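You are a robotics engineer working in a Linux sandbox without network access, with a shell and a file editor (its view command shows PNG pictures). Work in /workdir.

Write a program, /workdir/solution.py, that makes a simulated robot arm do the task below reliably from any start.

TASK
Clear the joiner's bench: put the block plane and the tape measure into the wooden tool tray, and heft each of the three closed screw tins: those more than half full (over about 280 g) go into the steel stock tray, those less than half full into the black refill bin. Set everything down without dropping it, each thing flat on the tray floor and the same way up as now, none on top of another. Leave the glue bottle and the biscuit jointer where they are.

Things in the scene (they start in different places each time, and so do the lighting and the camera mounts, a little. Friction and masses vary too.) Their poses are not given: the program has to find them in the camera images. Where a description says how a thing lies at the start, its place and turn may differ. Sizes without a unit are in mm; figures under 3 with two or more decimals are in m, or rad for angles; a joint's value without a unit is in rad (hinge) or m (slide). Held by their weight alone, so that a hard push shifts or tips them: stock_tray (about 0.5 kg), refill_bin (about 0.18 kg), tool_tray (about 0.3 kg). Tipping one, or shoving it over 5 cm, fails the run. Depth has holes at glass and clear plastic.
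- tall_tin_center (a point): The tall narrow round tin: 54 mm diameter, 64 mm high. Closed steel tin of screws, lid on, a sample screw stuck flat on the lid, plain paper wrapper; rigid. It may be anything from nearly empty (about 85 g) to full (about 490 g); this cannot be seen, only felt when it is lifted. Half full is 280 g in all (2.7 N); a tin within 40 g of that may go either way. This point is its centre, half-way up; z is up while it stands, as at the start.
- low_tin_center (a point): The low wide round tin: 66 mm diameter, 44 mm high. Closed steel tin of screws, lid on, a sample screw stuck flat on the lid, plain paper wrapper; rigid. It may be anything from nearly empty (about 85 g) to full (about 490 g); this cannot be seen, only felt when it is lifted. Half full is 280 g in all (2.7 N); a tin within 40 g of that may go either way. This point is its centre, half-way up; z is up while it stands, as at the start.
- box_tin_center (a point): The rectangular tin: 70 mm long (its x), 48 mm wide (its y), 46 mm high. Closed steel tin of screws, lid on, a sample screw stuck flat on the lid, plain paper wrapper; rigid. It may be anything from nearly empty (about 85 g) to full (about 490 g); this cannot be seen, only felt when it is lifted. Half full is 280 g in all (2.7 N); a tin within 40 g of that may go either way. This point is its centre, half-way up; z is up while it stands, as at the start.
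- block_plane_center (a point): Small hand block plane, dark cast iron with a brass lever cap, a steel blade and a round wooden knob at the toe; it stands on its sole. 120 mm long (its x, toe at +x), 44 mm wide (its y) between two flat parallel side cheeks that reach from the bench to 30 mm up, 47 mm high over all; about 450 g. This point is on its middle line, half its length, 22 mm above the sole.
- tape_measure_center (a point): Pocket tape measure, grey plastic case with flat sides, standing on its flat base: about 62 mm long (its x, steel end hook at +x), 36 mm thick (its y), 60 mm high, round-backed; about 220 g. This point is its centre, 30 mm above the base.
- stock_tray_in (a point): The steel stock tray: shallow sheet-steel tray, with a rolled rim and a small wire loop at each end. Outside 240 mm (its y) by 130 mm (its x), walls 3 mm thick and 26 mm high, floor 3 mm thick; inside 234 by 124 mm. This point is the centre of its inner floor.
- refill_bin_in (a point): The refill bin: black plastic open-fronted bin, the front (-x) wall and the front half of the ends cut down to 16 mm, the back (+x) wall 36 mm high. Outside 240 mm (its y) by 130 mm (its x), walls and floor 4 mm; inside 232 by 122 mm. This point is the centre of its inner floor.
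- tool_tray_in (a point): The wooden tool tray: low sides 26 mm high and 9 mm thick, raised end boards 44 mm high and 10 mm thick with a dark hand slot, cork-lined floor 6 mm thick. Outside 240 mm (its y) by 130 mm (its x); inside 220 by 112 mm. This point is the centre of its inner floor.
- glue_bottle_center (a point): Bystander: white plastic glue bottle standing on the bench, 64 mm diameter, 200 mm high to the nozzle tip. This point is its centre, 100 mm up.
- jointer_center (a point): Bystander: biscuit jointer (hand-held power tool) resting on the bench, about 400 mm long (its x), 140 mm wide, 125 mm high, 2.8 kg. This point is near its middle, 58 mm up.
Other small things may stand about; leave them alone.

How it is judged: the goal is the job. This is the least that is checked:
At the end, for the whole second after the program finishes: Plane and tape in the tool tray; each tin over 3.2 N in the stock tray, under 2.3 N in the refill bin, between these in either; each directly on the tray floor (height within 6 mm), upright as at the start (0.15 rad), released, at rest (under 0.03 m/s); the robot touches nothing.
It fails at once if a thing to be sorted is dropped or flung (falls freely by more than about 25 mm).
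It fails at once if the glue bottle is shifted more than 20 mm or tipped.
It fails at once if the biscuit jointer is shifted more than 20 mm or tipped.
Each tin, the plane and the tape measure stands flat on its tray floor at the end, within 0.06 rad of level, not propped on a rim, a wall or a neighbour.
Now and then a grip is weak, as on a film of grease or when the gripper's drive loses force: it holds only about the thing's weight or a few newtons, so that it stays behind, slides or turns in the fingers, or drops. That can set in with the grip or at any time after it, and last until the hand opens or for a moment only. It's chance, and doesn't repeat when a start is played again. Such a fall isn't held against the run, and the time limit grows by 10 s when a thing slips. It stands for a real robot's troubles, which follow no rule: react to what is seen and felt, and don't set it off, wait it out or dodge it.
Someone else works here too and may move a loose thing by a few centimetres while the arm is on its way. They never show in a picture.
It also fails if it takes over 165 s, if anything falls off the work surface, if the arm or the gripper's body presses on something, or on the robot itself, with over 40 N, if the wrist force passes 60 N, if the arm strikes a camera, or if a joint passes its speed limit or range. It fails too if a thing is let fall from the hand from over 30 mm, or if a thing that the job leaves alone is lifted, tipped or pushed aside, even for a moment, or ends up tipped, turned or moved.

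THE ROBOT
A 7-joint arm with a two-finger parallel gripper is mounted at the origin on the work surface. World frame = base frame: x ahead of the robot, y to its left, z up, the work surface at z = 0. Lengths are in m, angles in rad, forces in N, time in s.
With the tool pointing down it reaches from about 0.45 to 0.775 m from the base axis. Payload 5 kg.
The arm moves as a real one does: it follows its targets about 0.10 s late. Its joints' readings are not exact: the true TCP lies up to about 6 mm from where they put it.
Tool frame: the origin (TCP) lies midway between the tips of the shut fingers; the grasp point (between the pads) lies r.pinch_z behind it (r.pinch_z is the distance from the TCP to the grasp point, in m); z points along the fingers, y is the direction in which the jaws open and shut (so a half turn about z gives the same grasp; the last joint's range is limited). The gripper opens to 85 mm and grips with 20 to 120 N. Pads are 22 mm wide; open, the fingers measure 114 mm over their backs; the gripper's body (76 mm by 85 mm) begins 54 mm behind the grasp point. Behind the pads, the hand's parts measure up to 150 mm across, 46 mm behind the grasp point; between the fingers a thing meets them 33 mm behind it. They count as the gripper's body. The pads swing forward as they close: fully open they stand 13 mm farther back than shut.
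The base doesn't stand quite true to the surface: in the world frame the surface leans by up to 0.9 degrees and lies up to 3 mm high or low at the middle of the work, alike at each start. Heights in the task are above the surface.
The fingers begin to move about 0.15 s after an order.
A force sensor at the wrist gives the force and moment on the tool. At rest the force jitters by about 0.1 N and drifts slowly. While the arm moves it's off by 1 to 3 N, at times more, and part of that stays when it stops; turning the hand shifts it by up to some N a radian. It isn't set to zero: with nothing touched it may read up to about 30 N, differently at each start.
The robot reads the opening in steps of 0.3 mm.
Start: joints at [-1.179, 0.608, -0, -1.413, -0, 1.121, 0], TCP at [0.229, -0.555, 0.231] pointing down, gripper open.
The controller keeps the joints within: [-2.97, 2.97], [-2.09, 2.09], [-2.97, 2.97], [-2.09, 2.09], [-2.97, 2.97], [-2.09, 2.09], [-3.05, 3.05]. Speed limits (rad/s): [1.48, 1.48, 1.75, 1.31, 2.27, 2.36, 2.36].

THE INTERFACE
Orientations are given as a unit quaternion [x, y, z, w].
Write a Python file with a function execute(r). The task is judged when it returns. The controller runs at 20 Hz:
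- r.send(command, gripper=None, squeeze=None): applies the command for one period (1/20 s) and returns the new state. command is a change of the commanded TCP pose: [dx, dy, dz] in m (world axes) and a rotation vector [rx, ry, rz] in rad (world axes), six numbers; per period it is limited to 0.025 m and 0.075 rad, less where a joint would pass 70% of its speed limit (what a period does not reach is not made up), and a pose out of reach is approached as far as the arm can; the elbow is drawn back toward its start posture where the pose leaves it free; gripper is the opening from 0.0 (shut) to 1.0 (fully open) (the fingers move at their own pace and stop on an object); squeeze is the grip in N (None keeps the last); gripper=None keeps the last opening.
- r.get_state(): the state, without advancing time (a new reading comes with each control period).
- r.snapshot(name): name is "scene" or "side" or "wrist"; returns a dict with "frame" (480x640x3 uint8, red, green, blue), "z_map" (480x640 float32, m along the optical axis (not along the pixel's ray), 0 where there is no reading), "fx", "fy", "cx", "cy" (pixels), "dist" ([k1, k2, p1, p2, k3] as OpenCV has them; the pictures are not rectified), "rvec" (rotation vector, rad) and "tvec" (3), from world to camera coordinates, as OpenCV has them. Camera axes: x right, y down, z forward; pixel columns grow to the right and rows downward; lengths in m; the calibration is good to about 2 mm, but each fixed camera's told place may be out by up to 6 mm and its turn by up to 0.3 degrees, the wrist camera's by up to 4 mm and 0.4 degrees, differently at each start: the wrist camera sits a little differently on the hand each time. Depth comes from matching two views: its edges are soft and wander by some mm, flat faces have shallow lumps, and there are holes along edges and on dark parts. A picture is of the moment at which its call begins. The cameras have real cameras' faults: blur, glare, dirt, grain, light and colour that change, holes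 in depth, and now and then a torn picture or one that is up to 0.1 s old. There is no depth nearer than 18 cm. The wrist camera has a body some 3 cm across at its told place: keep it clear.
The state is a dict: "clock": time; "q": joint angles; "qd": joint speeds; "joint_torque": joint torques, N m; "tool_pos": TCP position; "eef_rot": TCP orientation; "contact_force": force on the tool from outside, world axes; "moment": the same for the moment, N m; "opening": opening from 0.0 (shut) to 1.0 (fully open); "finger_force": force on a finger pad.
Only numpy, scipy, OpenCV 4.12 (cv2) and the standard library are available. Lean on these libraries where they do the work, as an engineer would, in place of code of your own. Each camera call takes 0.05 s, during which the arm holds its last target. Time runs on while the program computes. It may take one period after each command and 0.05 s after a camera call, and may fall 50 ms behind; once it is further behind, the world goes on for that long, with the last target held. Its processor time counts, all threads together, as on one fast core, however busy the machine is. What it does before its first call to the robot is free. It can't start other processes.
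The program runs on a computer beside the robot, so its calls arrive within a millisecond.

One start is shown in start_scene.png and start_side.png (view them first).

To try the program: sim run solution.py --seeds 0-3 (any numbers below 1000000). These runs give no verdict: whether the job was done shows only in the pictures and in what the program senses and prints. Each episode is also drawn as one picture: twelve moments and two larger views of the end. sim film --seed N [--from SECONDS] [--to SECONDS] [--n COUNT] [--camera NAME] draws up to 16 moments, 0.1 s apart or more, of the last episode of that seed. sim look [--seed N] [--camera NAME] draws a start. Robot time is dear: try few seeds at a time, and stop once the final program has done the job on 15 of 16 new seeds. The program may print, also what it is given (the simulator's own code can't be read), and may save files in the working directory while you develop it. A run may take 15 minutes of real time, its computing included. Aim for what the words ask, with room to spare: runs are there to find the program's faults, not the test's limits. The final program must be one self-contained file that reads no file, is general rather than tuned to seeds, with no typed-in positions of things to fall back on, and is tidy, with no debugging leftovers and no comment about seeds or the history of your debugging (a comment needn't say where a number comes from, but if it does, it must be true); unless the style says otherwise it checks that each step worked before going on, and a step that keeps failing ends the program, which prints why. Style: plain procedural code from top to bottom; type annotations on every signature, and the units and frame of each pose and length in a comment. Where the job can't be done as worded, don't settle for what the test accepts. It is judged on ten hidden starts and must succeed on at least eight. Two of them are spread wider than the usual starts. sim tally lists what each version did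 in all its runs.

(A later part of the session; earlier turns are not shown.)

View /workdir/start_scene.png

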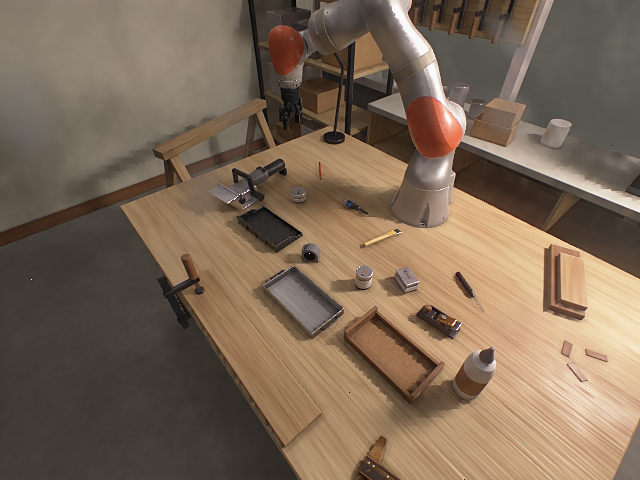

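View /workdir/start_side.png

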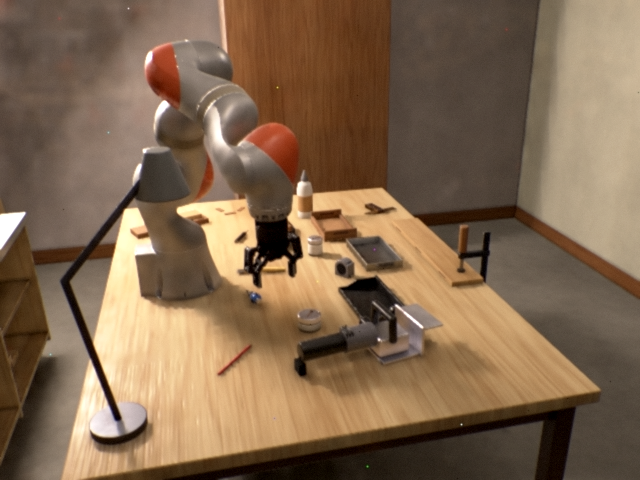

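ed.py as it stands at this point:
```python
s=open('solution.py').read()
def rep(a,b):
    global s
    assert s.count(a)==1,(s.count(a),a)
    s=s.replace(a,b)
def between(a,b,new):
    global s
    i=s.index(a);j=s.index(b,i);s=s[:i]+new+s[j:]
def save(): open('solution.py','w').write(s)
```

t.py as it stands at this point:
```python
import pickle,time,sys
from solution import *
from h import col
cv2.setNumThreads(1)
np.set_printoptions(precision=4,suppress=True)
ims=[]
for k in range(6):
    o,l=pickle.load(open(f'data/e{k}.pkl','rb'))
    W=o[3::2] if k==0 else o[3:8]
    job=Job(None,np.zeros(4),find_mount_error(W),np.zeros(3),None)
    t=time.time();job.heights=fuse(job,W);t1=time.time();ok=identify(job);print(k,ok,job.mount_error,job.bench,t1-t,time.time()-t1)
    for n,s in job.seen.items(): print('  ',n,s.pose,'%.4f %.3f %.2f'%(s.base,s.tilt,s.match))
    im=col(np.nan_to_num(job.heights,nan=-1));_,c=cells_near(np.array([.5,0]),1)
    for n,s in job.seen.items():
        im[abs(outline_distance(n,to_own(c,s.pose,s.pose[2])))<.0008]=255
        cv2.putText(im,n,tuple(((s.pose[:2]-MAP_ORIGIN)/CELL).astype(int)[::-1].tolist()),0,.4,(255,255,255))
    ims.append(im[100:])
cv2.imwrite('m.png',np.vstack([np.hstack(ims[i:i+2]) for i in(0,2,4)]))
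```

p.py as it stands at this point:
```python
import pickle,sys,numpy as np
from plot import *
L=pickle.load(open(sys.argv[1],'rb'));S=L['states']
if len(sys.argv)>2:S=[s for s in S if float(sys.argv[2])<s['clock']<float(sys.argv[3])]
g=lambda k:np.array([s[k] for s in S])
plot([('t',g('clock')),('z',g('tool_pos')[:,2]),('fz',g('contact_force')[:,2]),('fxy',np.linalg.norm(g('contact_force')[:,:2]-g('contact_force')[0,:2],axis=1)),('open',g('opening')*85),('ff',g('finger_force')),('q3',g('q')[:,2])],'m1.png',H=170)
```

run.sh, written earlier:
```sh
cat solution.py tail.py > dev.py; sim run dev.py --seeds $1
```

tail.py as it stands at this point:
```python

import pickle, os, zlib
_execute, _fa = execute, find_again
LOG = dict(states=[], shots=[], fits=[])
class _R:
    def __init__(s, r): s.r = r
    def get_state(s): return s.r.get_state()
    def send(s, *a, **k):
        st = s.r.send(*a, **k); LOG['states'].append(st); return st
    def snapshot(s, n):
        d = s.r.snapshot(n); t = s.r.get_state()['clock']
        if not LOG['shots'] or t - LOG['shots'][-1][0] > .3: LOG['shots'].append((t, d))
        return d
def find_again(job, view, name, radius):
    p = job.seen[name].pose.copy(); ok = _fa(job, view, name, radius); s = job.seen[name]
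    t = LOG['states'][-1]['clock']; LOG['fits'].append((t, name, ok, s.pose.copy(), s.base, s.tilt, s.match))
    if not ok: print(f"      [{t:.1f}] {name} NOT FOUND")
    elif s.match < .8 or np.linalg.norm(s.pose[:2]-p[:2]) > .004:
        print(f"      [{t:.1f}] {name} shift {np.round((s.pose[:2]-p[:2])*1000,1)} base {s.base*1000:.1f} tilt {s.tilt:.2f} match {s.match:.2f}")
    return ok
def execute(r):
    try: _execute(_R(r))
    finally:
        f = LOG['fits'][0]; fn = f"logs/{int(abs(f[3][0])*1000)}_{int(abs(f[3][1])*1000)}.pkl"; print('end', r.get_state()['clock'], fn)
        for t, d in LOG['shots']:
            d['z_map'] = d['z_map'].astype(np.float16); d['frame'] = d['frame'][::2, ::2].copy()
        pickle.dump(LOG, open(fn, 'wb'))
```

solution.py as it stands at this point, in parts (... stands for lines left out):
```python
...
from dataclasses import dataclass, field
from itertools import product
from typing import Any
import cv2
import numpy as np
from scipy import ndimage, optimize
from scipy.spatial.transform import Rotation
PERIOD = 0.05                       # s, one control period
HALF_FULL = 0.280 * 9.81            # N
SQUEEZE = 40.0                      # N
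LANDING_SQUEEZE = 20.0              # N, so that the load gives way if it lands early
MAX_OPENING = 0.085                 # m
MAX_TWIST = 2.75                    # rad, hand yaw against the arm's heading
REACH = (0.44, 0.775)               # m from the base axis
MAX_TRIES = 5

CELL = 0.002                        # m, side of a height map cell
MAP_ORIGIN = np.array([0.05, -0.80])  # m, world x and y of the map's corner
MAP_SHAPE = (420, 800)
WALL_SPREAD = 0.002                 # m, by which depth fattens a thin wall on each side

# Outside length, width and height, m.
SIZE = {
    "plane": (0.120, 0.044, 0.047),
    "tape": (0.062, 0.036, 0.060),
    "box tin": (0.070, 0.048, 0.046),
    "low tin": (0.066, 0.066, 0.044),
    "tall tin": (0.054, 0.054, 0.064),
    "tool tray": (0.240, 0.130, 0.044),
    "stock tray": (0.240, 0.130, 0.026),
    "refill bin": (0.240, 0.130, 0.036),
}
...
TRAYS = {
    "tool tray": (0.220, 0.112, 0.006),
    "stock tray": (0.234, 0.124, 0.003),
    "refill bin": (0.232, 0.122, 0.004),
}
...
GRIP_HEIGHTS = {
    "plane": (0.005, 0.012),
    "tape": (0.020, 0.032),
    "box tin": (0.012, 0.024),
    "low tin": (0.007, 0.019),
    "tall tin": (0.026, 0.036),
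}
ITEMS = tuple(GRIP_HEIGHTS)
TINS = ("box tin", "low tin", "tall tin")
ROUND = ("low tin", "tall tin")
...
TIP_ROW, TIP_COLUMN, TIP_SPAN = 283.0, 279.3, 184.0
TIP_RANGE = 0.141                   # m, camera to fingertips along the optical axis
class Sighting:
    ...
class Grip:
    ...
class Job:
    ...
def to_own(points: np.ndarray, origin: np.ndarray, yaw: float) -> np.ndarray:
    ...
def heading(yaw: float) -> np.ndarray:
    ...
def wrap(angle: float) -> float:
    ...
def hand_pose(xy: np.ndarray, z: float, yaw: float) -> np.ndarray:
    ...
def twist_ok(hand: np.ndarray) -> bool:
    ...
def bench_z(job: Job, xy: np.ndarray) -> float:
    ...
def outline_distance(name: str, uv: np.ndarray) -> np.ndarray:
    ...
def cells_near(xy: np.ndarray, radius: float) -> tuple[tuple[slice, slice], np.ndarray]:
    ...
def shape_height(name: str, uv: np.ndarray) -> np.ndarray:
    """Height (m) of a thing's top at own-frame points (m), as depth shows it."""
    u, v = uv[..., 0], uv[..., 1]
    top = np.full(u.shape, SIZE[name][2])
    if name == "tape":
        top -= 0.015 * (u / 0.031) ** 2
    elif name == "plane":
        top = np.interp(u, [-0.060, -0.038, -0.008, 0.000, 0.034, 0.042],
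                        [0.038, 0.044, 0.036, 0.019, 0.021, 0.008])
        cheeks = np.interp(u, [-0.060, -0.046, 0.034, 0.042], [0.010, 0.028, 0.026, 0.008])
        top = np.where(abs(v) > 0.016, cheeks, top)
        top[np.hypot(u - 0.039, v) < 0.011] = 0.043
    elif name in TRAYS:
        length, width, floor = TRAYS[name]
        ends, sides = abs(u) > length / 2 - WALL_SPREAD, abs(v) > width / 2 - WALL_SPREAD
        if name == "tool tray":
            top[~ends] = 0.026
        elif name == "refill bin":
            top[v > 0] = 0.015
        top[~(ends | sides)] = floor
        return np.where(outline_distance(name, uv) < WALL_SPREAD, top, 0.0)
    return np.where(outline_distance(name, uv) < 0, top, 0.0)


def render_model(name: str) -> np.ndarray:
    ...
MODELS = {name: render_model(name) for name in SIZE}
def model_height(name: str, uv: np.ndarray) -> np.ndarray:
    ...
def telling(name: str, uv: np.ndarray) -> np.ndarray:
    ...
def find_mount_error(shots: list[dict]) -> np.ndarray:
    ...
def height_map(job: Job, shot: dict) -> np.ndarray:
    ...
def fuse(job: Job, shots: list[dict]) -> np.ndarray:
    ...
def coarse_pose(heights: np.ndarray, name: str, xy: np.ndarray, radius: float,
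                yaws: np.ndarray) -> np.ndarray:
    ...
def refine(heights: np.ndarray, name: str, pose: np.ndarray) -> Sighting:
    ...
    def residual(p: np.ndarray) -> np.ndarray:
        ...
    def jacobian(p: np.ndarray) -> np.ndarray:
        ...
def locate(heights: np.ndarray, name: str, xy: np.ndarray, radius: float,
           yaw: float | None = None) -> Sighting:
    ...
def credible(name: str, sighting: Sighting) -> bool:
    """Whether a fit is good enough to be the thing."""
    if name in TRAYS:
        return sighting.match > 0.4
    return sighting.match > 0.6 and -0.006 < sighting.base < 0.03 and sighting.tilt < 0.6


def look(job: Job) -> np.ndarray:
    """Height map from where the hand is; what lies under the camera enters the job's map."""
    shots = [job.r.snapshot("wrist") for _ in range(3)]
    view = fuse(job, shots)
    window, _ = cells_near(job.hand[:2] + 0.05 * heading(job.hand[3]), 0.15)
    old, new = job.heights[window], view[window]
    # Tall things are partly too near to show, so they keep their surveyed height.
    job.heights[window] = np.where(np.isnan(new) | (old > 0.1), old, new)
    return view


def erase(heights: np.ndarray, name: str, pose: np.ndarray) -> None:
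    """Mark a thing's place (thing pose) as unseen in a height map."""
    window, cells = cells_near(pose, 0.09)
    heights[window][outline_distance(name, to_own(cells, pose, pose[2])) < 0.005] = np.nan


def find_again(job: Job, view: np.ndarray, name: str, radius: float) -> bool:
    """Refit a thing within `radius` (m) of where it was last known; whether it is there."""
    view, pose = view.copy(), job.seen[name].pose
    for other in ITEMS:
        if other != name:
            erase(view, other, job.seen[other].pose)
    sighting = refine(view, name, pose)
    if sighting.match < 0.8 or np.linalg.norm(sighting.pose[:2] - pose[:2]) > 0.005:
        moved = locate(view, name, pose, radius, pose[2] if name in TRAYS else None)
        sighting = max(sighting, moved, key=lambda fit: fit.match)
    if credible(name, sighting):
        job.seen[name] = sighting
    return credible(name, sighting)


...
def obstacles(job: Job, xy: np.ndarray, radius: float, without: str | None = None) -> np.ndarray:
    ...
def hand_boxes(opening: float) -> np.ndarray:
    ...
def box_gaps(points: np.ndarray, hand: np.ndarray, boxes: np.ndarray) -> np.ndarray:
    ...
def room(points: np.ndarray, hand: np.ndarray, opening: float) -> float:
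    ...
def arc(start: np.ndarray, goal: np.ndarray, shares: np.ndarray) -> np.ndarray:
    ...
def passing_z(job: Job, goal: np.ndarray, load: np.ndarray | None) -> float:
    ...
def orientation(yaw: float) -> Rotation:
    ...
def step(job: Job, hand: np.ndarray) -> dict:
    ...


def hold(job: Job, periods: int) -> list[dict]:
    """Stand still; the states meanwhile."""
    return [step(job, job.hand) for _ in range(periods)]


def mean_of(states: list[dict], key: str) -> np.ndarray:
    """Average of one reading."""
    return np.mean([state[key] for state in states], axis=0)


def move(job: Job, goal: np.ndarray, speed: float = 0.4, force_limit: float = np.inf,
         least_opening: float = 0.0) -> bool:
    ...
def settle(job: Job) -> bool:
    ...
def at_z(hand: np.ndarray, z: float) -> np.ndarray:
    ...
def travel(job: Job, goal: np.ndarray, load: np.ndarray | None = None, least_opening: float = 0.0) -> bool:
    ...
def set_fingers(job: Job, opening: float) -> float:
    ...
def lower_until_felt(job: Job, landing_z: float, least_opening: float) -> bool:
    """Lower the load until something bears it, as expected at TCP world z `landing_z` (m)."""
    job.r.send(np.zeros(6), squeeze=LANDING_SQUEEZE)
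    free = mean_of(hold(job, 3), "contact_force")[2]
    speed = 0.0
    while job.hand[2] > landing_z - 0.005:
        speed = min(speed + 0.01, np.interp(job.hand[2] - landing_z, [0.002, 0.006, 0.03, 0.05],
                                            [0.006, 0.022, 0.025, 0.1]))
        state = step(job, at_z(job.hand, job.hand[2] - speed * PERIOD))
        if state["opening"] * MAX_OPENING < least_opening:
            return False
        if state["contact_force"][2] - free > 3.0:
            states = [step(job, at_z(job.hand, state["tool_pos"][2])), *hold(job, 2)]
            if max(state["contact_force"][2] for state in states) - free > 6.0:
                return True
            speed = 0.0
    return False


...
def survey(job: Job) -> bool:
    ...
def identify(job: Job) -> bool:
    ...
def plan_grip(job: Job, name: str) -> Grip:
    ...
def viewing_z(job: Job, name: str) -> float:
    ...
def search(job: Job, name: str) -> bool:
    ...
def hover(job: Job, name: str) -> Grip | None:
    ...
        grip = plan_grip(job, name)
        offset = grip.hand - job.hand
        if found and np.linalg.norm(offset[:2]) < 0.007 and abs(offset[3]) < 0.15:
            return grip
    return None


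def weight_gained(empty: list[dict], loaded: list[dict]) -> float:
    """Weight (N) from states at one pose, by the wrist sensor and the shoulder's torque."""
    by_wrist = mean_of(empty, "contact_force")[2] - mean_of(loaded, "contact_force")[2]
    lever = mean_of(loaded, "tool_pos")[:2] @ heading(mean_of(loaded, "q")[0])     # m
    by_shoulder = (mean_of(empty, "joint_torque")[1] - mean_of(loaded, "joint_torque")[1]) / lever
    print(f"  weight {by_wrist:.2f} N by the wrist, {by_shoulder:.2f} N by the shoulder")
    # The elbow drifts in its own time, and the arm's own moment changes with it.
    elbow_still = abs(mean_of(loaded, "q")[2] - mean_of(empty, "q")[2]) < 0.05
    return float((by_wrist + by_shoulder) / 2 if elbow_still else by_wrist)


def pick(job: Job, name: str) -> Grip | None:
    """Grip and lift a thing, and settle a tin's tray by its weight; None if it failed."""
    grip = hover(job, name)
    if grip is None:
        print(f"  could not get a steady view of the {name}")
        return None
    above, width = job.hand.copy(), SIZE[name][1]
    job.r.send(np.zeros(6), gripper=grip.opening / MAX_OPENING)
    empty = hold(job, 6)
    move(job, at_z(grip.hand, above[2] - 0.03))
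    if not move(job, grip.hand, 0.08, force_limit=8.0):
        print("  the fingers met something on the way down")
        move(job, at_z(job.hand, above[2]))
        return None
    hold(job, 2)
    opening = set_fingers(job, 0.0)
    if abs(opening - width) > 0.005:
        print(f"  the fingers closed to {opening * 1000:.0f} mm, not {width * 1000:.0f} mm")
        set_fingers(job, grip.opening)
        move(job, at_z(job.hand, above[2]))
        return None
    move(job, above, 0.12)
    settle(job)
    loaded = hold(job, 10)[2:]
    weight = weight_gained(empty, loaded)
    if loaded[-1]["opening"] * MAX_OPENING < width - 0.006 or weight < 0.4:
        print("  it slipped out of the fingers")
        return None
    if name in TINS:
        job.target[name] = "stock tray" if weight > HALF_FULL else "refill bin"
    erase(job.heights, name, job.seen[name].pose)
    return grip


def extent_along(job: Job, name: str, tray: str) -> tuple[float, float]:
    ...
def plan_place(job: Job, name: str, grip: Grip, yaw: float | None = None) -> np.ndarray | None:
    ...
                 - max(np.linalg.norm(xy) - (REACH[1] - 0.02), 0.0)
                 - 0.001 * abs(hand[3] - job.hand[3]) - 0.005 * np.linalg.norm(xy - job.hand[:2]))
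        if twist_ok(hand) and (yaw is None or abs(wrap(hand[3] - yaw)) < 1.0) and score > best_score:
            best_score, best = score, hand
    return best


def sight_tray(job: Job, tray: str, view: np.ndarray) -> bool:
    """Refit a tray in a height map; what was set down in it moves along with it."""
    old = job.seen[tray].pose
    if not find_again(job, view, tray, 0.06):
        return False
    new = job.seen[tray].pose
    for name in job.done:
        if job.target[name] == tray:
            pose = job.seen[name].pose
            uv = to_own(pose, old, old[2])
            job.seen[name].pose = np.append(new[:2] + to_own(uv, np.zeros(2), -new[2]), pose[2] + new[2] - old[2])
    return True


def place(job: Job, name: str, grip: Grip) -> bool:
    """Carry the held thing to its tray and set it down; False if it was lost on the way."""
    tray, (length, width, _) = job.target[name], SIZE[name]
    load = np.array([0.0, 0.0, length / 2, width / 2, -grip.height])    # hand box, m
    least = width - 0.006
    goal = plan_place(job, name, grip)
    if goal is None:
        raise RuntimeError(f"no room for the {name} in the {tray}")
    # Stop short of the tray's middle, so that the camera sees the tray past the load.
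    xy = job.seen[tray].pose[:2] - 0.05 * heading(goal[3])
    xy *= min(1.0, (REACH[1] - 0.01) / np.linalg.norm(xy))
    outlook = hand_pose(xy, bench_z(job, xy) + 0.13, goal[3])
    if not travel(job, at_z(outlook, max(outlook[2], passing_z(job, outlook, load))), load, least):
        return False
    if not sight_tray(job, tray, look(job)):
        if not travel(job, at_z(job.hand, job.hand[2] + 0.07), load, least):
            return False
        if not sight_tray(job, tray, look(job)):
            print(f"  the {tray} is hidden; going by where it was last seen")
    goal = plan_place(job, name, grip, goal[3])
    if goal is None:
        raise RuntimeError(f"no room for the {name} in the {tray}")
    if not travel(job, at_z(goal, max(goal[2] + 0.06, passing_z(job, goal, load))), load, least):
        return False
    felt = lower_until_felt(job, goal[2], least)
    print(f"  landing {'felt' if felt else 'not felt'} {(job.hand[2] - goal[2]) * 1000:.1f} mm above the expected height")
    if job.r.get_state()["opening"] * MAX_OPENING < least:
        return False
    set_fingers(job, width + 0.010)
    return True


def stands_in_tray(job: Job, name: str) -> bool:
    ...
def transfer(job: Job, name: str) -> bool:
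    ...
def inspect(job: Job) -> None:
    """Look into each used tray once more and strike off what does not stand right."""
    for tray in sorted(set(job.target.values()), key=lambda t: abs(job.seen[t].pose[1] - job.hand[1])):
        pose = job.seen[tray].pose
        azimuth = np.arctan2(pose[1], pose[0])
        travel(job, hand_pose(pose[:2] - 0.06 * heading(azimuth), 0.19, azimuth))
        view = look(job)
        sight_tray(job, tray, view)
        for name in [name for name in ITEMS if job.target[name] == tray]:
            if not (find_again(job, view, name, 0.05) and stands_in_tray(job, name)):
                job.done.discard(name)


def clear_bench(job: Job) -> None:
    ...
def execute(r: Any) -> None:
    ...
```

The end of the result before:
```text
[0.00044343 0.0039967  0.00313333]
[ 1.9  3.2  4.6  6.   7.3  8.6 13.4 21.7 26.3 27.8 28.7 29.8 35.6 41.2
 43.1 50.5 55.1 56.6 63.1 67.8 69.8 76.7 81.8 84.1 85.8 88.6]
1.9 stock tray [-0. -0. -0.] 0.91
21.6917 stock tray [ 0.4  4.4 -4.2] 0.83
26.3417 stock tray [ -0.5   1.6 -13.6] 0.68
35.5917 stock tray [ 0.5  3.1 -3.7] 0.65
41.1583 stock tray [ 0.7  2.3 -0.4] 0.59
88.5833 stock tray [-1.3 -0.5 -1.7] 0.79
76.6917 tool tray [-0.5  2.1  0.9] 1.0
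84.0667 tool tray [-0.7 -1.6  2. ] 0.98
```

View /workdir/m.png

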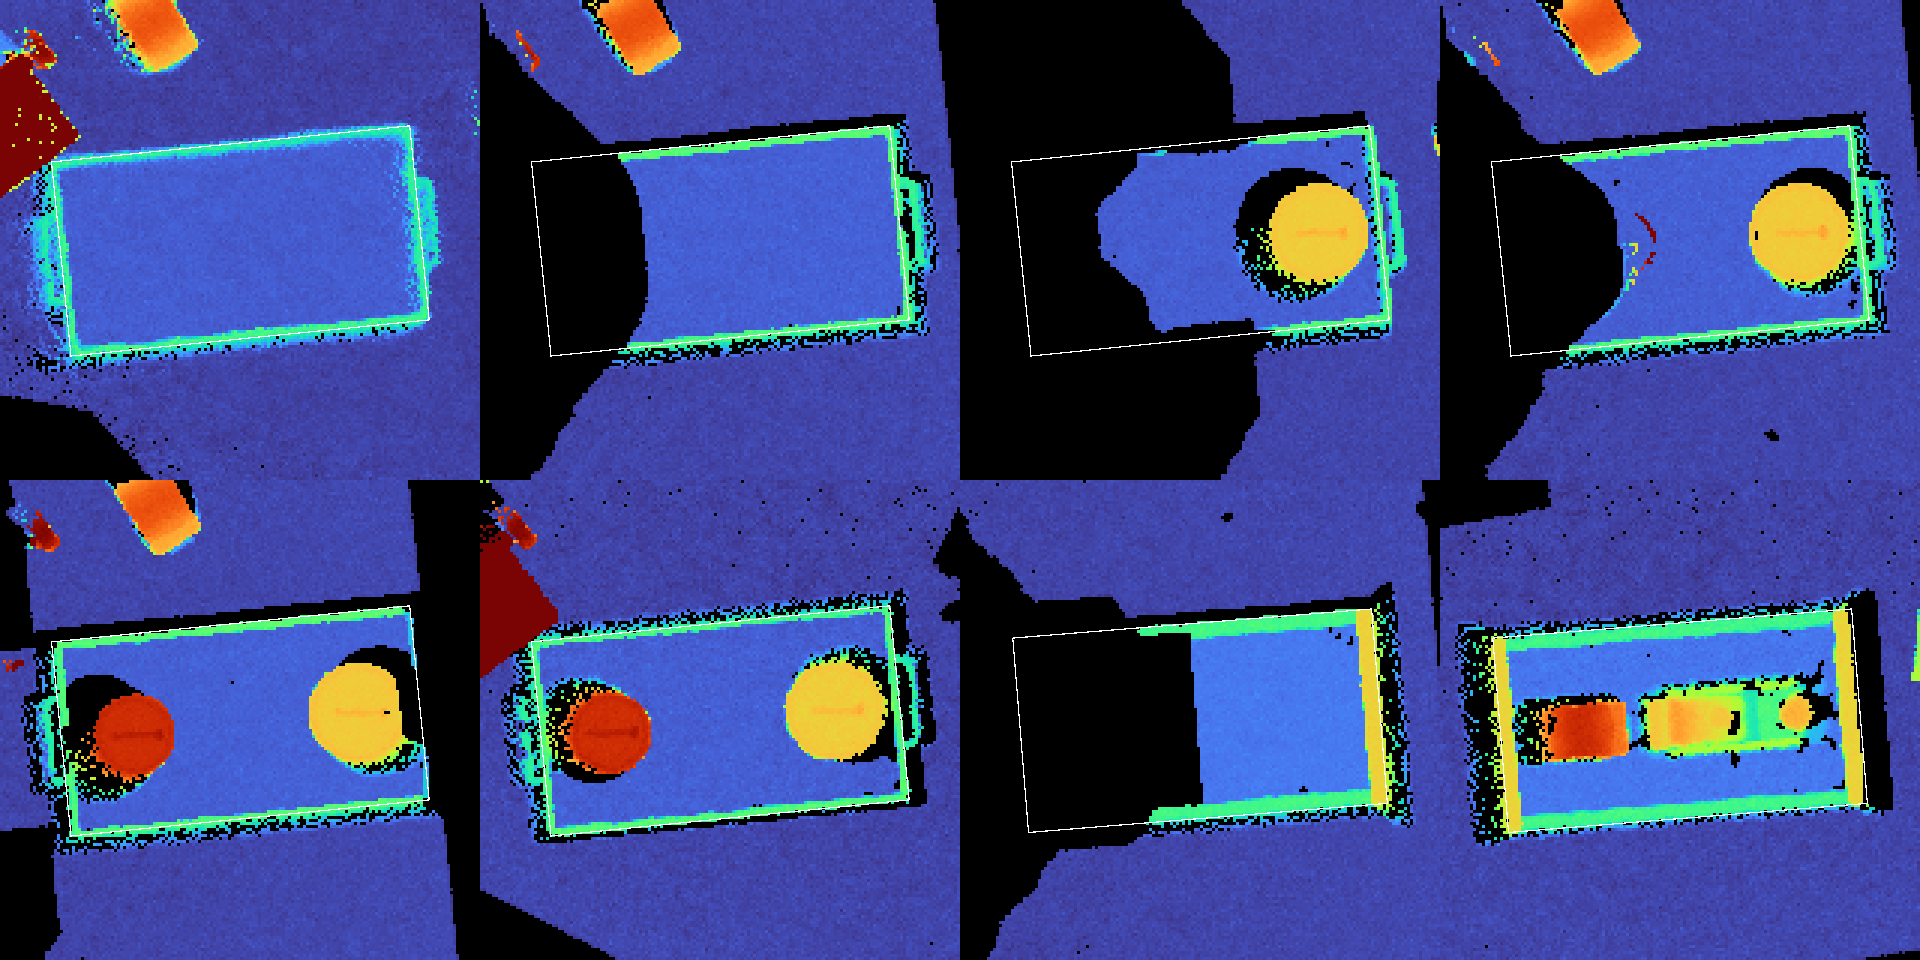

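```bash
cd /workdir; python3 - <<'E'
from ed import *
between("def weight_gained(","def pick(",'''def resting_force(job: Job) -> float:
    """World z of the wrist force (N), averaged once the arm is still."""
    settle(job)
    return float(np.mean([state["contact_force"][2] for state in hold(job, 8)]))


''')
between("def mean_of(","def move(","")
rep('''    free = mean_of(hold(job, 3), "contact_force")[2]
''','''    free = np.mean([state["contact_force"][2] for state in hold(job, 5)[2:]])
''')
rep('''[0.002, 0.006, 0.03, 0.05],
                                            [0.006, 0.022, 0.025, 0.1]))''','''[0.002, 0.004, 0.03, 0.05],
                                            [0.006, 0.012, 0.014, 0.1]))''')
rep('''states = [step(job, at_z(job.hand, state["tool_pos"][2])), *hold(job, 2)]
            if max(state["contact_force"][2] for state in states) - free > 6.0:''','''states = [state, step(job, at_z(job.hand, state["tool_pos"][2] + 0.0003)), *hold(job, 2)]
            if max(state["contact_force"][2] for state in states) - free > 6.0:''')
rep('''    empty = hold(job, 6)
    move(job, at_z(grip.hand, above[2] - 0.03))
''','''    # The sensor remembers the last motion, so the tare too is taken after a rise.
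    move(job, at_z(grip.hand, above[2] - 0.025))
    move(job, at_z(grip.hand, above[2] - 0.012))
    tare = resting_force(job)
''')
rep('''    move(job, above, 0.12)
    settle(job)
    loaded = hold(job, 10)[2:]
    weight = weight_gained(empty, loaded)
    if loaded[-1]["opening"] * MAX_OPENING < width - 0.006 or weight < 0.4:
        print("  it slipped out of the fingers")
        return None
''','''    move(job, at_z(grip.hand, grip.hand[2] + CARRY_HEIGHT), 0.12)
    weight = tare - resting_force(job)
    if job.r.get_state()["opening"] * MAX_OPENING < width - 0.006 or weight < 0.4:
        print("  it slipped out of the fingers")
        return None
    print(f"  it weighs {weight:.2f} N")
''')
rep("MAX_TRIES = 5\n","CARRY_HEIGHT = 0.08                 # m under a carried thing: clear of any other\nMAX_TRIES = 5\n")
rep("bench_z(job, xy) + 0.13, goal[3])","bench_z(job, xy) + grip.height + CARRY_HEIGHT, goal[3])")
between("    if not sight_tray(job, tray, look(job)):","    goal = plan_place(job, name, grip, goal[3])",'''    if not tray_unmoved(job, tray):
        if not travel(job, at_z(job.hand, bench_z(job, xy) + 0.18), load, least):
            return False
        if not follow_tray(job, tray, snap(job)):
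            raise RuntimeError(f"the {tray} is not to be seen")
''')
rep("def sight_tray(",'''def tray_unmoved(job: Job, tray: str) -> bool:
    """Whether the part of a tray that shows past the load is where it was."""
    pose = job.seen[tray].pose
    sighting = best_fit(job, snap(job), tray, 0.06)
    shift = np.linalg.norm(sighting.pose[:2] - pose[:2]) + 0.06 * abs(sighting.pose[2] - pose[2])
    return credible(tray, sighting) and shift < 0.008


def follow_tray(''')
rep("        sight_tray(job, tray, view)","        follow_tray(job, tray, view)")
between("def find_again(","# ------",'''def best_fit(job: Job, view: np.ndarray, name: str, radius: float) -> Sighting:
    """Fit a thing within `radius` (m) of where it was last known, disregarding the others."""
    view, pose = view.copy(), job.seen[name].pose
    for other in ITEMS:
        if other != name:
            erase(view, other, job.seen[other].pose)
    sighting = refine(view, name, pose)
    if sighting.match > 0.8 and np.linalg.norm(sighting.pose[:2] - pose[:2]) < 0.005:
        return sighting
    moved = locate(view, name, pose, radius, pose[2] if name in TRAYS else None)
    return moved if moved.match > sighting.match or not credible(name, sighting) else sighting


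def find_again(job: Job, view: np.ndarray, name: str, radius: float) -> bool:
    """Note a thing's new pose if it shows within `radius` (m) of the old; whether it does."""
    sighting = best_fit(job, view, name, radius)
    if credible(name, sighting):
        job.seen[name] = sighting
    return credible(name, sighting)


''')
rep('''def look(job: Job) -> np.ndarray:
    """Height map from where the hand is; what lies under the camera enters the job's map."""
    shots = [job.r.snapshot("wrist") for _ in range(3)]
    view = fuse(job, shots)
''','''def snap(job: Job) -> np.ndarray:
    """Height map from where the hand is; three pictures outvote a torn or stale one."""
    return fuse(job, [job.r.snapshot("wrist") for _ in range(3)])


def look(job: Job) -> np.ndarray:
    """Height map taken with an empty hand; what lies under the camera enters the job's map."""
    view = snap(job)
''')
rep("np.isnan(new) | (old > 0.1)","np.isnan(new) | (new > 0.1) | (old > 0.1)")
rep('''        ends, sides = abs(u) > length / 2 - WALL_SPREAD, abs(v) > width / 2 - WALL_SPREAD
''','''        ends, sides = abs(u) > length / 2 - WALL_SPREAD / 2, abs(v) > width / 2 - WALL_SPREAD / 2
''')
rep("WALL_SPREAD = 0.002                 # m, by which depth fattens a thin wall on each side","WALL_SPREAD = 0.0025                # m, by which depth fattens a wall outward; inward half that")
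save()
E
sed -i 's/_execute, _fa = execute, find_again/_execute, _fa = execute, best_fit/; s/^def find_again/def best_fit/; s/ok = _fa(job, view, name, radius); s = job.seen\[name\]/s = _fa(job, view, name, radius); ok = credible(name, s)/; s/^    return ok/    return s/; s/NOT FOUND"/NOT FOUND {s}"/' tail.py
python3 t.py | grep -v -E "tin|tape|plane" | cut -c1-70 | head -12; python3 p.py logs/395_403.pkl 44 64; cat solution.py tail.py hack.py > dev2.py; sim run dev2.py --seeds 6; sh run.sh 7-12
```

View /workdir/m1.png

```text
0 True [-0.0029  0.0028  0.0008] [-0.0133 -0.0161  0.0046] 0.117281913
   tool tray [ 0.5568 -0.4036  1.6405] 0.0000 0.000 0.97
   refill bin [0.6123 0.3545 1.6827] 0.0000 0.000 0.86
   stock tray [0.5425 0.0264 1.6309] 0.0000 0.000 0.81
1 True [0.0004 0.004  0.0031] [-0.009 -0.017  0.005] 0.095761299133300
   tool tray [0.6126 0.1071 1.6534] 0.0000 0.000 0.96
   refill bin [0.5303 0.3921 1.4715] 0.0000 0.000 0.92
   stock tray [ 0.6314 -0.3208  1.6696] 0.0000 0.000 0.87
2 True [-0.0002 -0.0007  0.0039] [-0.0138 -0.0151  0.0062] 0.107805728
   tool tray [0.6403 0.0544 1.5182] 0.0000 0.000 0.95
   stock tray [ 0.6631 -0.21    1.5731] 0.0000 0.000 0.90
   refill bin [0.5649 0.3896 1.5765] 0.0000 0.000 0.88
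seed 6: ran (101.18 s, 4.78 s of it while the program computed)
  peaks (forces smoothed over 0.04 s; joint_speed as a share of its limit): {'wrist_N': 24.59, 'joint_speed': 0.7}
  printed:
    11.3 s: tall tin
      it weighs 4.42 N
          [20.9] stock tray shift [0.7 0.1] base 0.0 tilt 0.00 match 0.71
      landing felt 0.7 mm above the expected height
      tall tin in the stock tray at -78, -2 mm, -0.5 mm off the floor, tilt 0.010 rad
    26.3 s: plane
      it weighs 3.55 N
          [35.3] tool tray shift [-2.6 21.3] base 0.0 tilt 0.00 match 1.00
      landing felt 0.6 mm above the expected height
      plane in the tool tray at -36, -1 mm, 3.1 mm off the floor, tilt 0.065 rad
    42.4 s: low tin
          [45.1] low tin shift [ 3.6 -2.6] base -0.7 tilt 0.01 match 0.99
      it slipped out of the fingers
    51.6 s: low tin
          [52.2] low tin shift [4.8 2.2] base -0.7 tilt 0.00 match 0.96
      it weighs 4.33 N
          [59.5] stock tray shift [ 0.7 -0.4] base 0.0 tilt 0.00 match 0.72
      landing felt 1.0 mm above the expected height
      low tin in the stock tray at -7, -3 mm, -0.7 mm off the floor, tilt 0.006 rad
    65.2 s: box tin
          [66.9] box tin shift [ 3.  -3.1] base 1.2 tilt 0.01 match 0.94
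      it weighs 4.45 N
          [74.8] stock tray shift [ 0.9 -0.1] base 0.0 tilt 0.00 match 0.76
      landing felt 1.1 mm above the expected height
      box tin in the stock tray at 71, -1 mm, 1.3 mm off the floor, tilt 0.008 rad
    80.9 s: tape
      it weighs 1.86 N
      landing felt 0.8 mm above the expected height
      tape in the tool tray at 65, 1 mm, 0.4 mm off the floor, tilt 0.018 rad
      plane in the tool tray at -35, -0 mm, 2.6 mm off the floor, tilt 0.045 rad
      tape in the tool tray at 65, -0 mm, 0.3 mm off the floor, tilt 0.034 rad
          [99.5] stock tray shift [-0.4 -2. ] base 0.0 tilt 0.00 match 0.75
          [99.5] box tin shift [-1.3  4.2] base 4.2 tilt 0.00 match 0.99
      box tin in the stock tray at 76, 0 mm, 1.2 mm off the floor, tilt 0.005 rad
      low tin in the stock tray at -4, -1 mm, -0.8 mm off the floor, tilt 0.009 rad
      tall tin in the stock tray at -76, -1 mm, -0.6 mm off the floor, tilt 0.013 rad
    the bench is clear
    end 99.8 logs/313_379.pkl
seed 6 drawn, picture: /workdir/pics/film_12_6.png
1 run
seed 7: ran (98.64 s, 4.54 s of it while the program computed)
  peaks (forces smoothed over 0.04 s; joint_speed as a share of its limit): {'wrist_N': 20.75, 'joint_speed': 0.7}
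  printed:
    11.3 s: plane
      it weighs 3.55 N
      landing felt 0.6 mm above the expected height
      plane in the tool tray at -37, -2 mm, 2.5 mm off the floor, tilt 0.042 rad
    26.6 s: low tin
      it weighs 3.29 N
          [35.9] stock tray shift [ 0.6 -1.3] base 0.0 tilt 0.00 match 0.72
      landing felt 0.9 mm above the expected height
      low tin in the stock tray at -73, -3 mm, -0.8 mm off the floor, tilt 0.004 rad
    42.5 s: tall tin
      it weighs 4.32 N
          [51.8] stock tray shift [ 0.7 -0.6] base 0.0 tilt 0.00 match 0.67
      landing felt 1.0 mm above the expected height
      tall tin in the stock tray at -1, -1 mm, -0.6 mm off the floor, tilt 0.010 rad
    58.7 s: tape
      it weighs 2.13 N
      landing felt 1.4 mm above the expected height
      tape in the tool tray at 68, -2 mm, 0.3 mm off the floor, tilt 0.010 rad
    76.1 s: box tin
      it weighs 3.69 N
          [86.0] stock tray shift [ 0.8 -0.3] base 0.0 tilt 0.00 match 0.71
      landing felt 1.9 mm above the expected height
      box tin in the stock tray at 71, -2 mm, 1.1 mm off the floor, tilt 0.009 rad
          [95.2] stock tray shift [-1.1 -3.5] base 0.0 tilt 0.00 match 0.76
          [95.2] box tin shift [-2.6  3.9] base 3.9 tilt 0.00 match 0.99
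      box tin in the stock tray at 75, 1 mm, 0.9 mm off the floor, tilt 0.004 rad
      low tin in the stock tray at -71, -0 mm, -0.9 mm off the floor, tilt 0.004 rad
      tall tin in the stock tray at 1, -2 mm, -0.7 mm off the floor, tilt 0.011 rad
      plane in the tool tray at -37, 0 mm, 2.1 mm off the floor, tilt 0.044 rad
      tape in the tool tray at 68, 1 mm, 0.2 mm off the floor, tilt 0.017 rad
    the bench is clear
    end 97.2583 logs/479_345.pkl
seed 8: ran (101.6 s, 4.65 s of it while the program computed)
  peaks (forces smoothed over 0.04 s; joint_speed as a share of its limit): {'wrist_N': 19.38, 'joint_speed': 0.69}; upsets: ['tall_tin was moved 16 mm at 12.2 s']
  printed:
    11.3 s: tall tin
          [12.7] tall tin shift [8.4 9.6] base -0.9 tilt 0.03 match 0.99
      it weighs 2.20 N
      landing felt 0.7 mm above the expected height
      tall tin in the refill bin at -78, -4 mm, -0.8 mm off the floor, tilt 0.003 rad
    28.2 s: plane
      it weighs 4.02 N
          [37.2] tool tray shift [ 2.6 21.5] base 0.0 tilt 0.00 match 1.00
      landing felt 0.7 mm above the expected height
      plane in the tool tray at -36, -1 mm, 2.8 mm off the floor, tilt 0.061 rad
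    45.5 s: tape
      it weighs 2.23 N
      landing felt 0.9 mm above the expected height
      tape in the tool tray at 68, -1 mm, 0.1 mm off the floor, tilt 0.033 rad
    60.4 s: low tin
      it weighs 2.81 N
          [70.5] stock tray shift [0.3 3.5] base 0.0 tilt 0.00 match 0.80
      landing felt -0.5 mm above the expected height
      low tin in the stock tray at -51, -2 mm, -2.8 mm off the floor, tilt 0.005 rad
    77.3 s: box tin
          [79.3] box tin shift [0.9 4.1] base 1.0 tilt 0.02 match 0.92
      it weighs 3.91 N
      landing felt -0.6 mm above the expected height
      box tin in the stock tray at 50, -3 mm, 1.0 mm off the floor, tilt 0.011 rad
          [96.0] stock tray shift [-0.8 -1.3] base 0.0 tilt 0.00 match 0.80
      box tin in the stock tray at 50, -1 mm, 1.0 mm off the floor, tilt 0.011 rad
      low tin in the stock tray at -51, -1 mm, -0.9 mm off the floor, tilt 0.003 rad
      tall tin in the refill bin at -78, -2 mm, -0.8 mm off the floor, tilt 0.004 rad
      plane in the tool tray at -36, -2 mm, 2.5 mm off the floor, tilt 0.042 rad
      tape in the tool tray at 68, -1 mm, 0.0 mm off the floor, tilt 0.019 rad
    the bench is clear
    end 100.2 logs/338_349.pkl
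seed 9: ran (114.27 s, 6.08 s of it while the program computed)
  peaks (forces smoothed over 0.04 s; joint_speed as a share of its limit): {'wrist_N': 21.24, 'joint_speed': 0.7}; upsets: ['tall_tin was moved 22 mm at 61.3 s']
  printed:
    12.1 s: tape
      it weighs 1.98 N
      landing felt 0.6 mm above the expected height
      tape in the tool tray at -65, -2 mm, 0.8 mm off the floor, tilt 0.009 rad
    27.3 s: plane
      it weighs 4.19 N
      landing felt 0.8 mm above the expected height
      plane in the tool tray at 38, -2 mm, 2.9 mm off the floor, tilt 0.036 rad
    44.1 s: box tin
      it weighs 3.91 N
          [54.2] stock tray shift [-1.6  4.4] base 0.0 tilt 0.00 match 0.68
      landing felt 4.2 mm above the expected height
          [60.1] box tin shift [-1.   4.9] base 4.1 tilt 0.01 match 0.81
      box tin in the stock tray at -66, 0 mm, 1.1 mm off the floor, tilt 0.006 rad
    60.4 s: tall tin
          [63.1] tall tin shift [-16.  -10.1] base -0.5 tilt 0.02 match 0.99
      it slipped out of the fingers
    70.6 s: tall tin
      it weighs 1.01 N
      landing felt 0.7 mm above the expected height
      tall tin in the refill bin at -50, -2 mm, -0.1 mm off the floor, tilt 0.008 rad
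    85.5 s: low tin
      it weighs 4.65 N
          [97.4] stock tray shift [-4.4 30.8] base 0.0 tilt 0.00 match 0.66
          [98.7] stock tray shift [-1.4  5.6] base 0.0 tilt 0.00 match 0.74
      landing felt 1.0 mm above the expected height
      low tin in the stock tray at 41, -4 mm, -0.5 mm off the floor, tilt 0.009 rad
          [108.8] stock tray shift [-1.9 -4.9] base 0.0 tilt 0.00 match 0.62
          [108.8] box tin shift [ 2.1 -7.9] base 4.5 tilt 0.01 match 0.94
      box tin in the stock tray at -74, -1 mm, 1.5 mm off the floor, tilt 0.015 rad
          [108.8] low tin shift [-3.7  3.9] base 2.4 tilt 0.01 match 1.00
      low tin in the stock tray at 45, -0 mm, -0.6 mm off the floor, tilt 0.006 rad
      tall tin in the refill bin at -51, -3 mm, -0.3 mm off the floor, tilt 0.012 rad
      plane in the tool tray at 39, -3 mm, 2.5 mm off the floor, tilt 0.044 rad
      tape in the tool tray at -64, -3 mm, 0.7 mm off the floor, tilt 0.036 rad
    the bench is clear
    end 112.8417 logs/406_338.pkl
seed 10: ran (107.87 s, 4.72 s of it while the program computed)
  peaks (forces smoothed over 0.04 s; joint_speed as a share of its limit): {'wrist_N': 18.93, 'joint_speed': 0.7}
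  printed:
    11.3 s: plane
      it slipped out of the fingers
    18.3 s: plane
      it weighs 4.55 N
      landing felt 0.9 mm above the expected height
      plane in the tool tray at -36, -2 mm, 2.9 mm off the floor, tilt 0.060 rad
    34.4 s: tall tin
      it weighs 1.42 N
      landing felt 0.6 mm above the expected height
      tall tin in the refill bin at -78, -1 mm, -0.5 mm off the floor, tilt 0.017 rad
    50.6 s: tape
      it weighs 2.07 N
      landing felt 0.7 mm above the expected height
      tape in the tool tray at 67, -2 mm, 0.6 mm off the floor, tilt 0.012 rad
    67.8 s: low tin
          [69.4] low tin shift [ 4.7 -3. ] base -0.8 tilt 0.00 match 1.00
      it weighs 2.83 N
          [77.7] stock tray shift [ 2.3 -2.2] base 0.0 tilt 0.00 match 0.71
      landing felt 1.0 mm above the expected height
      low tin in the stock tray at -51, -3 mm, -0.8 mm off the floor, tilt 0.000 rad
    84.2 s: box tin
          [87.5] box tin shift [-3.9 -1.1] base 1.1 tilt 0.01 match 0.87
      it weighs 2.65 N
          [94.5] refill bin shift [-3.1 -2.6] base 0.0 tilt 0.00 match 0.90
      landing felt 0.8 mm above the expected height
      box tin in the refill bin at 31, 2 mm, 1.2 mm off the floor, tilt 0.011 rad
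      box tin in the refill bin at 30, -2 mm, 1.1 mm off the floor, tilt 0.013 rad
      tall tin in the refill bin at -78, -1 mm, -0.4 mm off the floor, tilt 0.012 rad
      plane in the tool tray at -34, -2 mm, 2.6 mm off the floor, tilt 0.054 rad
      tape in the tool tray at 70, -1 mm, 0.4 mm off the floor, tilt 0.012 rad
          [106.2] low tin shift [-2.9  2.8] base 2.1 tilt 0.00 match 1.00
      low tin in the stock tray at -48, -0 mm, -0.9 mm off the floor, tilt 0.003 rad
    the bench is clear
    end 106.45 logs/328_340.pkl
seed 11: ran (107.93 s, 4.83 s of it while the program computed)
  peaks (forces smoothed over 0.04 s; joint_speed as a share of its limit): {'wrist_N': 23.86, 'joint_speed': 0.7}
  printed:
    11.3 s: box tin
      it weighs 2.30 N
      landing felt 2.1 mm above the expected height
      box tin in the refill bin at 71, -3 mm, 1.3 mm off the floor, tilt 0.014 rad
    29.2 s: tall tin
          [31.0] tall tin shift [ 3.8 -1.3] base -0.3 tilt 0.01 match 0.95
      it weighs 4.40 N
          [39.8] stock tray shift [1.2 2.5] base 0.0 tilt 0.00 match 0.71
      landing felt 0.7 mm above the expected height
      tall tin in the stock tray at -51, -2 mm, -0.3 mm off the floor, tilt 0.015 rad
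    46.3 s: plane
      it weighs 3.41 N
          [55.8] tool tray shift [1.9 3.7] base 0.0 tilt 0.00 match 1.00
      landing felt 0.5 mm above the expected height
      plane in the tool tray at -38, -2 mm, 2.9 mm off the floor, tilt 0.041 rad
    62.6 s: low tin
      it weighs 3.67 N
          [74.7] stock tray shift [1.  2.4] base 0.0 tilt 0.00 match 0.71
      landing felt 1.1 mm above the expected height
      low tin in the stock tray at 47, -3 mm, -0.6 mm off the floor, tilt 0.003 rad
    82.0 s: tape
      it weighs 2.03 N
      landing felt 0.8 mm above the expected height
      tape in the tool tray at 66, -2 mm, 0.4 mm off the floor, tilt 0.051 rad
      plane in the tool tray at -38, -1 mm, 2.4 mm off the floor, tilt 0.041 rad
      tape in the tool tray at 66, 1 mm, 0.4 mm off the floor, tilt 0.041 rad
      low tin in the stock tray at 47, -1 mm, -0.7 mm off the floor, tilt 0.004 rad
      tall tin in the stock tray at -51, 0 mm, -0.4 mm off the floor, tilt 0.009 rad
      box tin in the refill bin at 70, 0 mm, 1.2 mm off the floor, tilt 0.008 rad
    the bench is clear
    end 106.5333 logs/484_319.pkl
seed 12: ran (107.62 s, 5.72 s of it while the program computed)
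  peaks (forces smoothed over 0.04 s; joint_speed as a share of its limit): {'wrist_N': 17.89, 'joint_speed': 0.7}
  printed:
    12.2 s: low tin
          [13.8] low tin shift [ 1.6 -3.9] base -0.8 tilt 0.00 match 0.99
      it weighs 3.23 N
          [24.5] stock tray shift [0.8 1.8] base 0.0 tilt 0.00 match 0.67
      landing felt 1.4 mm above the expected height
      low tin in the stock tray at 73, -3 mm, -0.8 mm off the floor, tilt 0.003 rad
    31.5 s: tall tin
      it weighs 3.73 N
          [42.6] stock tray shift [0.6 1.9] base 0.0 tilt 0.00 match 0.70
      landing felt 6.8 mm above the expected height
      tall tin in the stock tray at 1, -2 mm, -0.6 mm off the floor, tilt 0.016 rad
    48.8 s: box tin
          [50.9] box tin shift [ 2.7 -3.1] base 1.0 tilt 0.01 match 0.96
      it weighs 3.65 N
          [60.0] stock tray shift [0.1 1.8] base 0.0 tilt 0.00 match 0.70
      landing felt 0.6 mm above the expected height
      box tin in the stock tray at -70, -1 mm, 1.2 mm off the floor, tilt 0.005 rad
    66.8 s: plane
      it weighs 4.38 N
          [75.9] tool tray shift [-2.  26.6] base 0.0 tilt 0.00 match 1.00
      landing felt 0.4 mm above the expected height
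      plane in the tool tray at -36, -1 mm, 2.9 mm off the floor, tilt 0.057 rad
    84.3 s: tape
      it weighs 2.22 N
      landing felt 1.0 mm above the expected height
      tape in the tool tray at 66, -1 mm, 0.3 mm off the floor, tilt 0.030 rad
      plane in the tool tray at -35, -1 mm, 2.7 mm off the floor, tilt 0.056 rad
      tape in the tool tray at 68, 0 mm, 0.4 mm off the floor, tilt 0.004 rad
      box tin in the stock tray at -71, 1 mm, 1.1 mm off the floor, tilt 0.018 rad
          [105.9] low tin shift [-3.9  2. ] base 2.1 tilt 0.00 match 0.99
      low tin in the stock tray at 76, 0 mm, -0.9 mm off the floor, tilt 0.003 rad
      tall tin in the stock tray at 1, 0 mm, -0.8 mm off the floor, tilt 0.008 rad
    the bench is clear
    end 106.2083 logs/462_240.pkl
seed 7 drawn, picture: /workdir/pics/film_18_7.png
seed 8 drawn, picture: /workdir/pics/film_18_8.png
seed 9 drawn, picture: /workdir/pics/film_18_9.png
seed 10 drawn, picture: /workdir/pics/film_18_10.png
seed 11 drawn, picture: /workdir/pics/film_18_11.png
seed 12 drawn, picture: /workdir/pics/film_18_12.png
6 run
```

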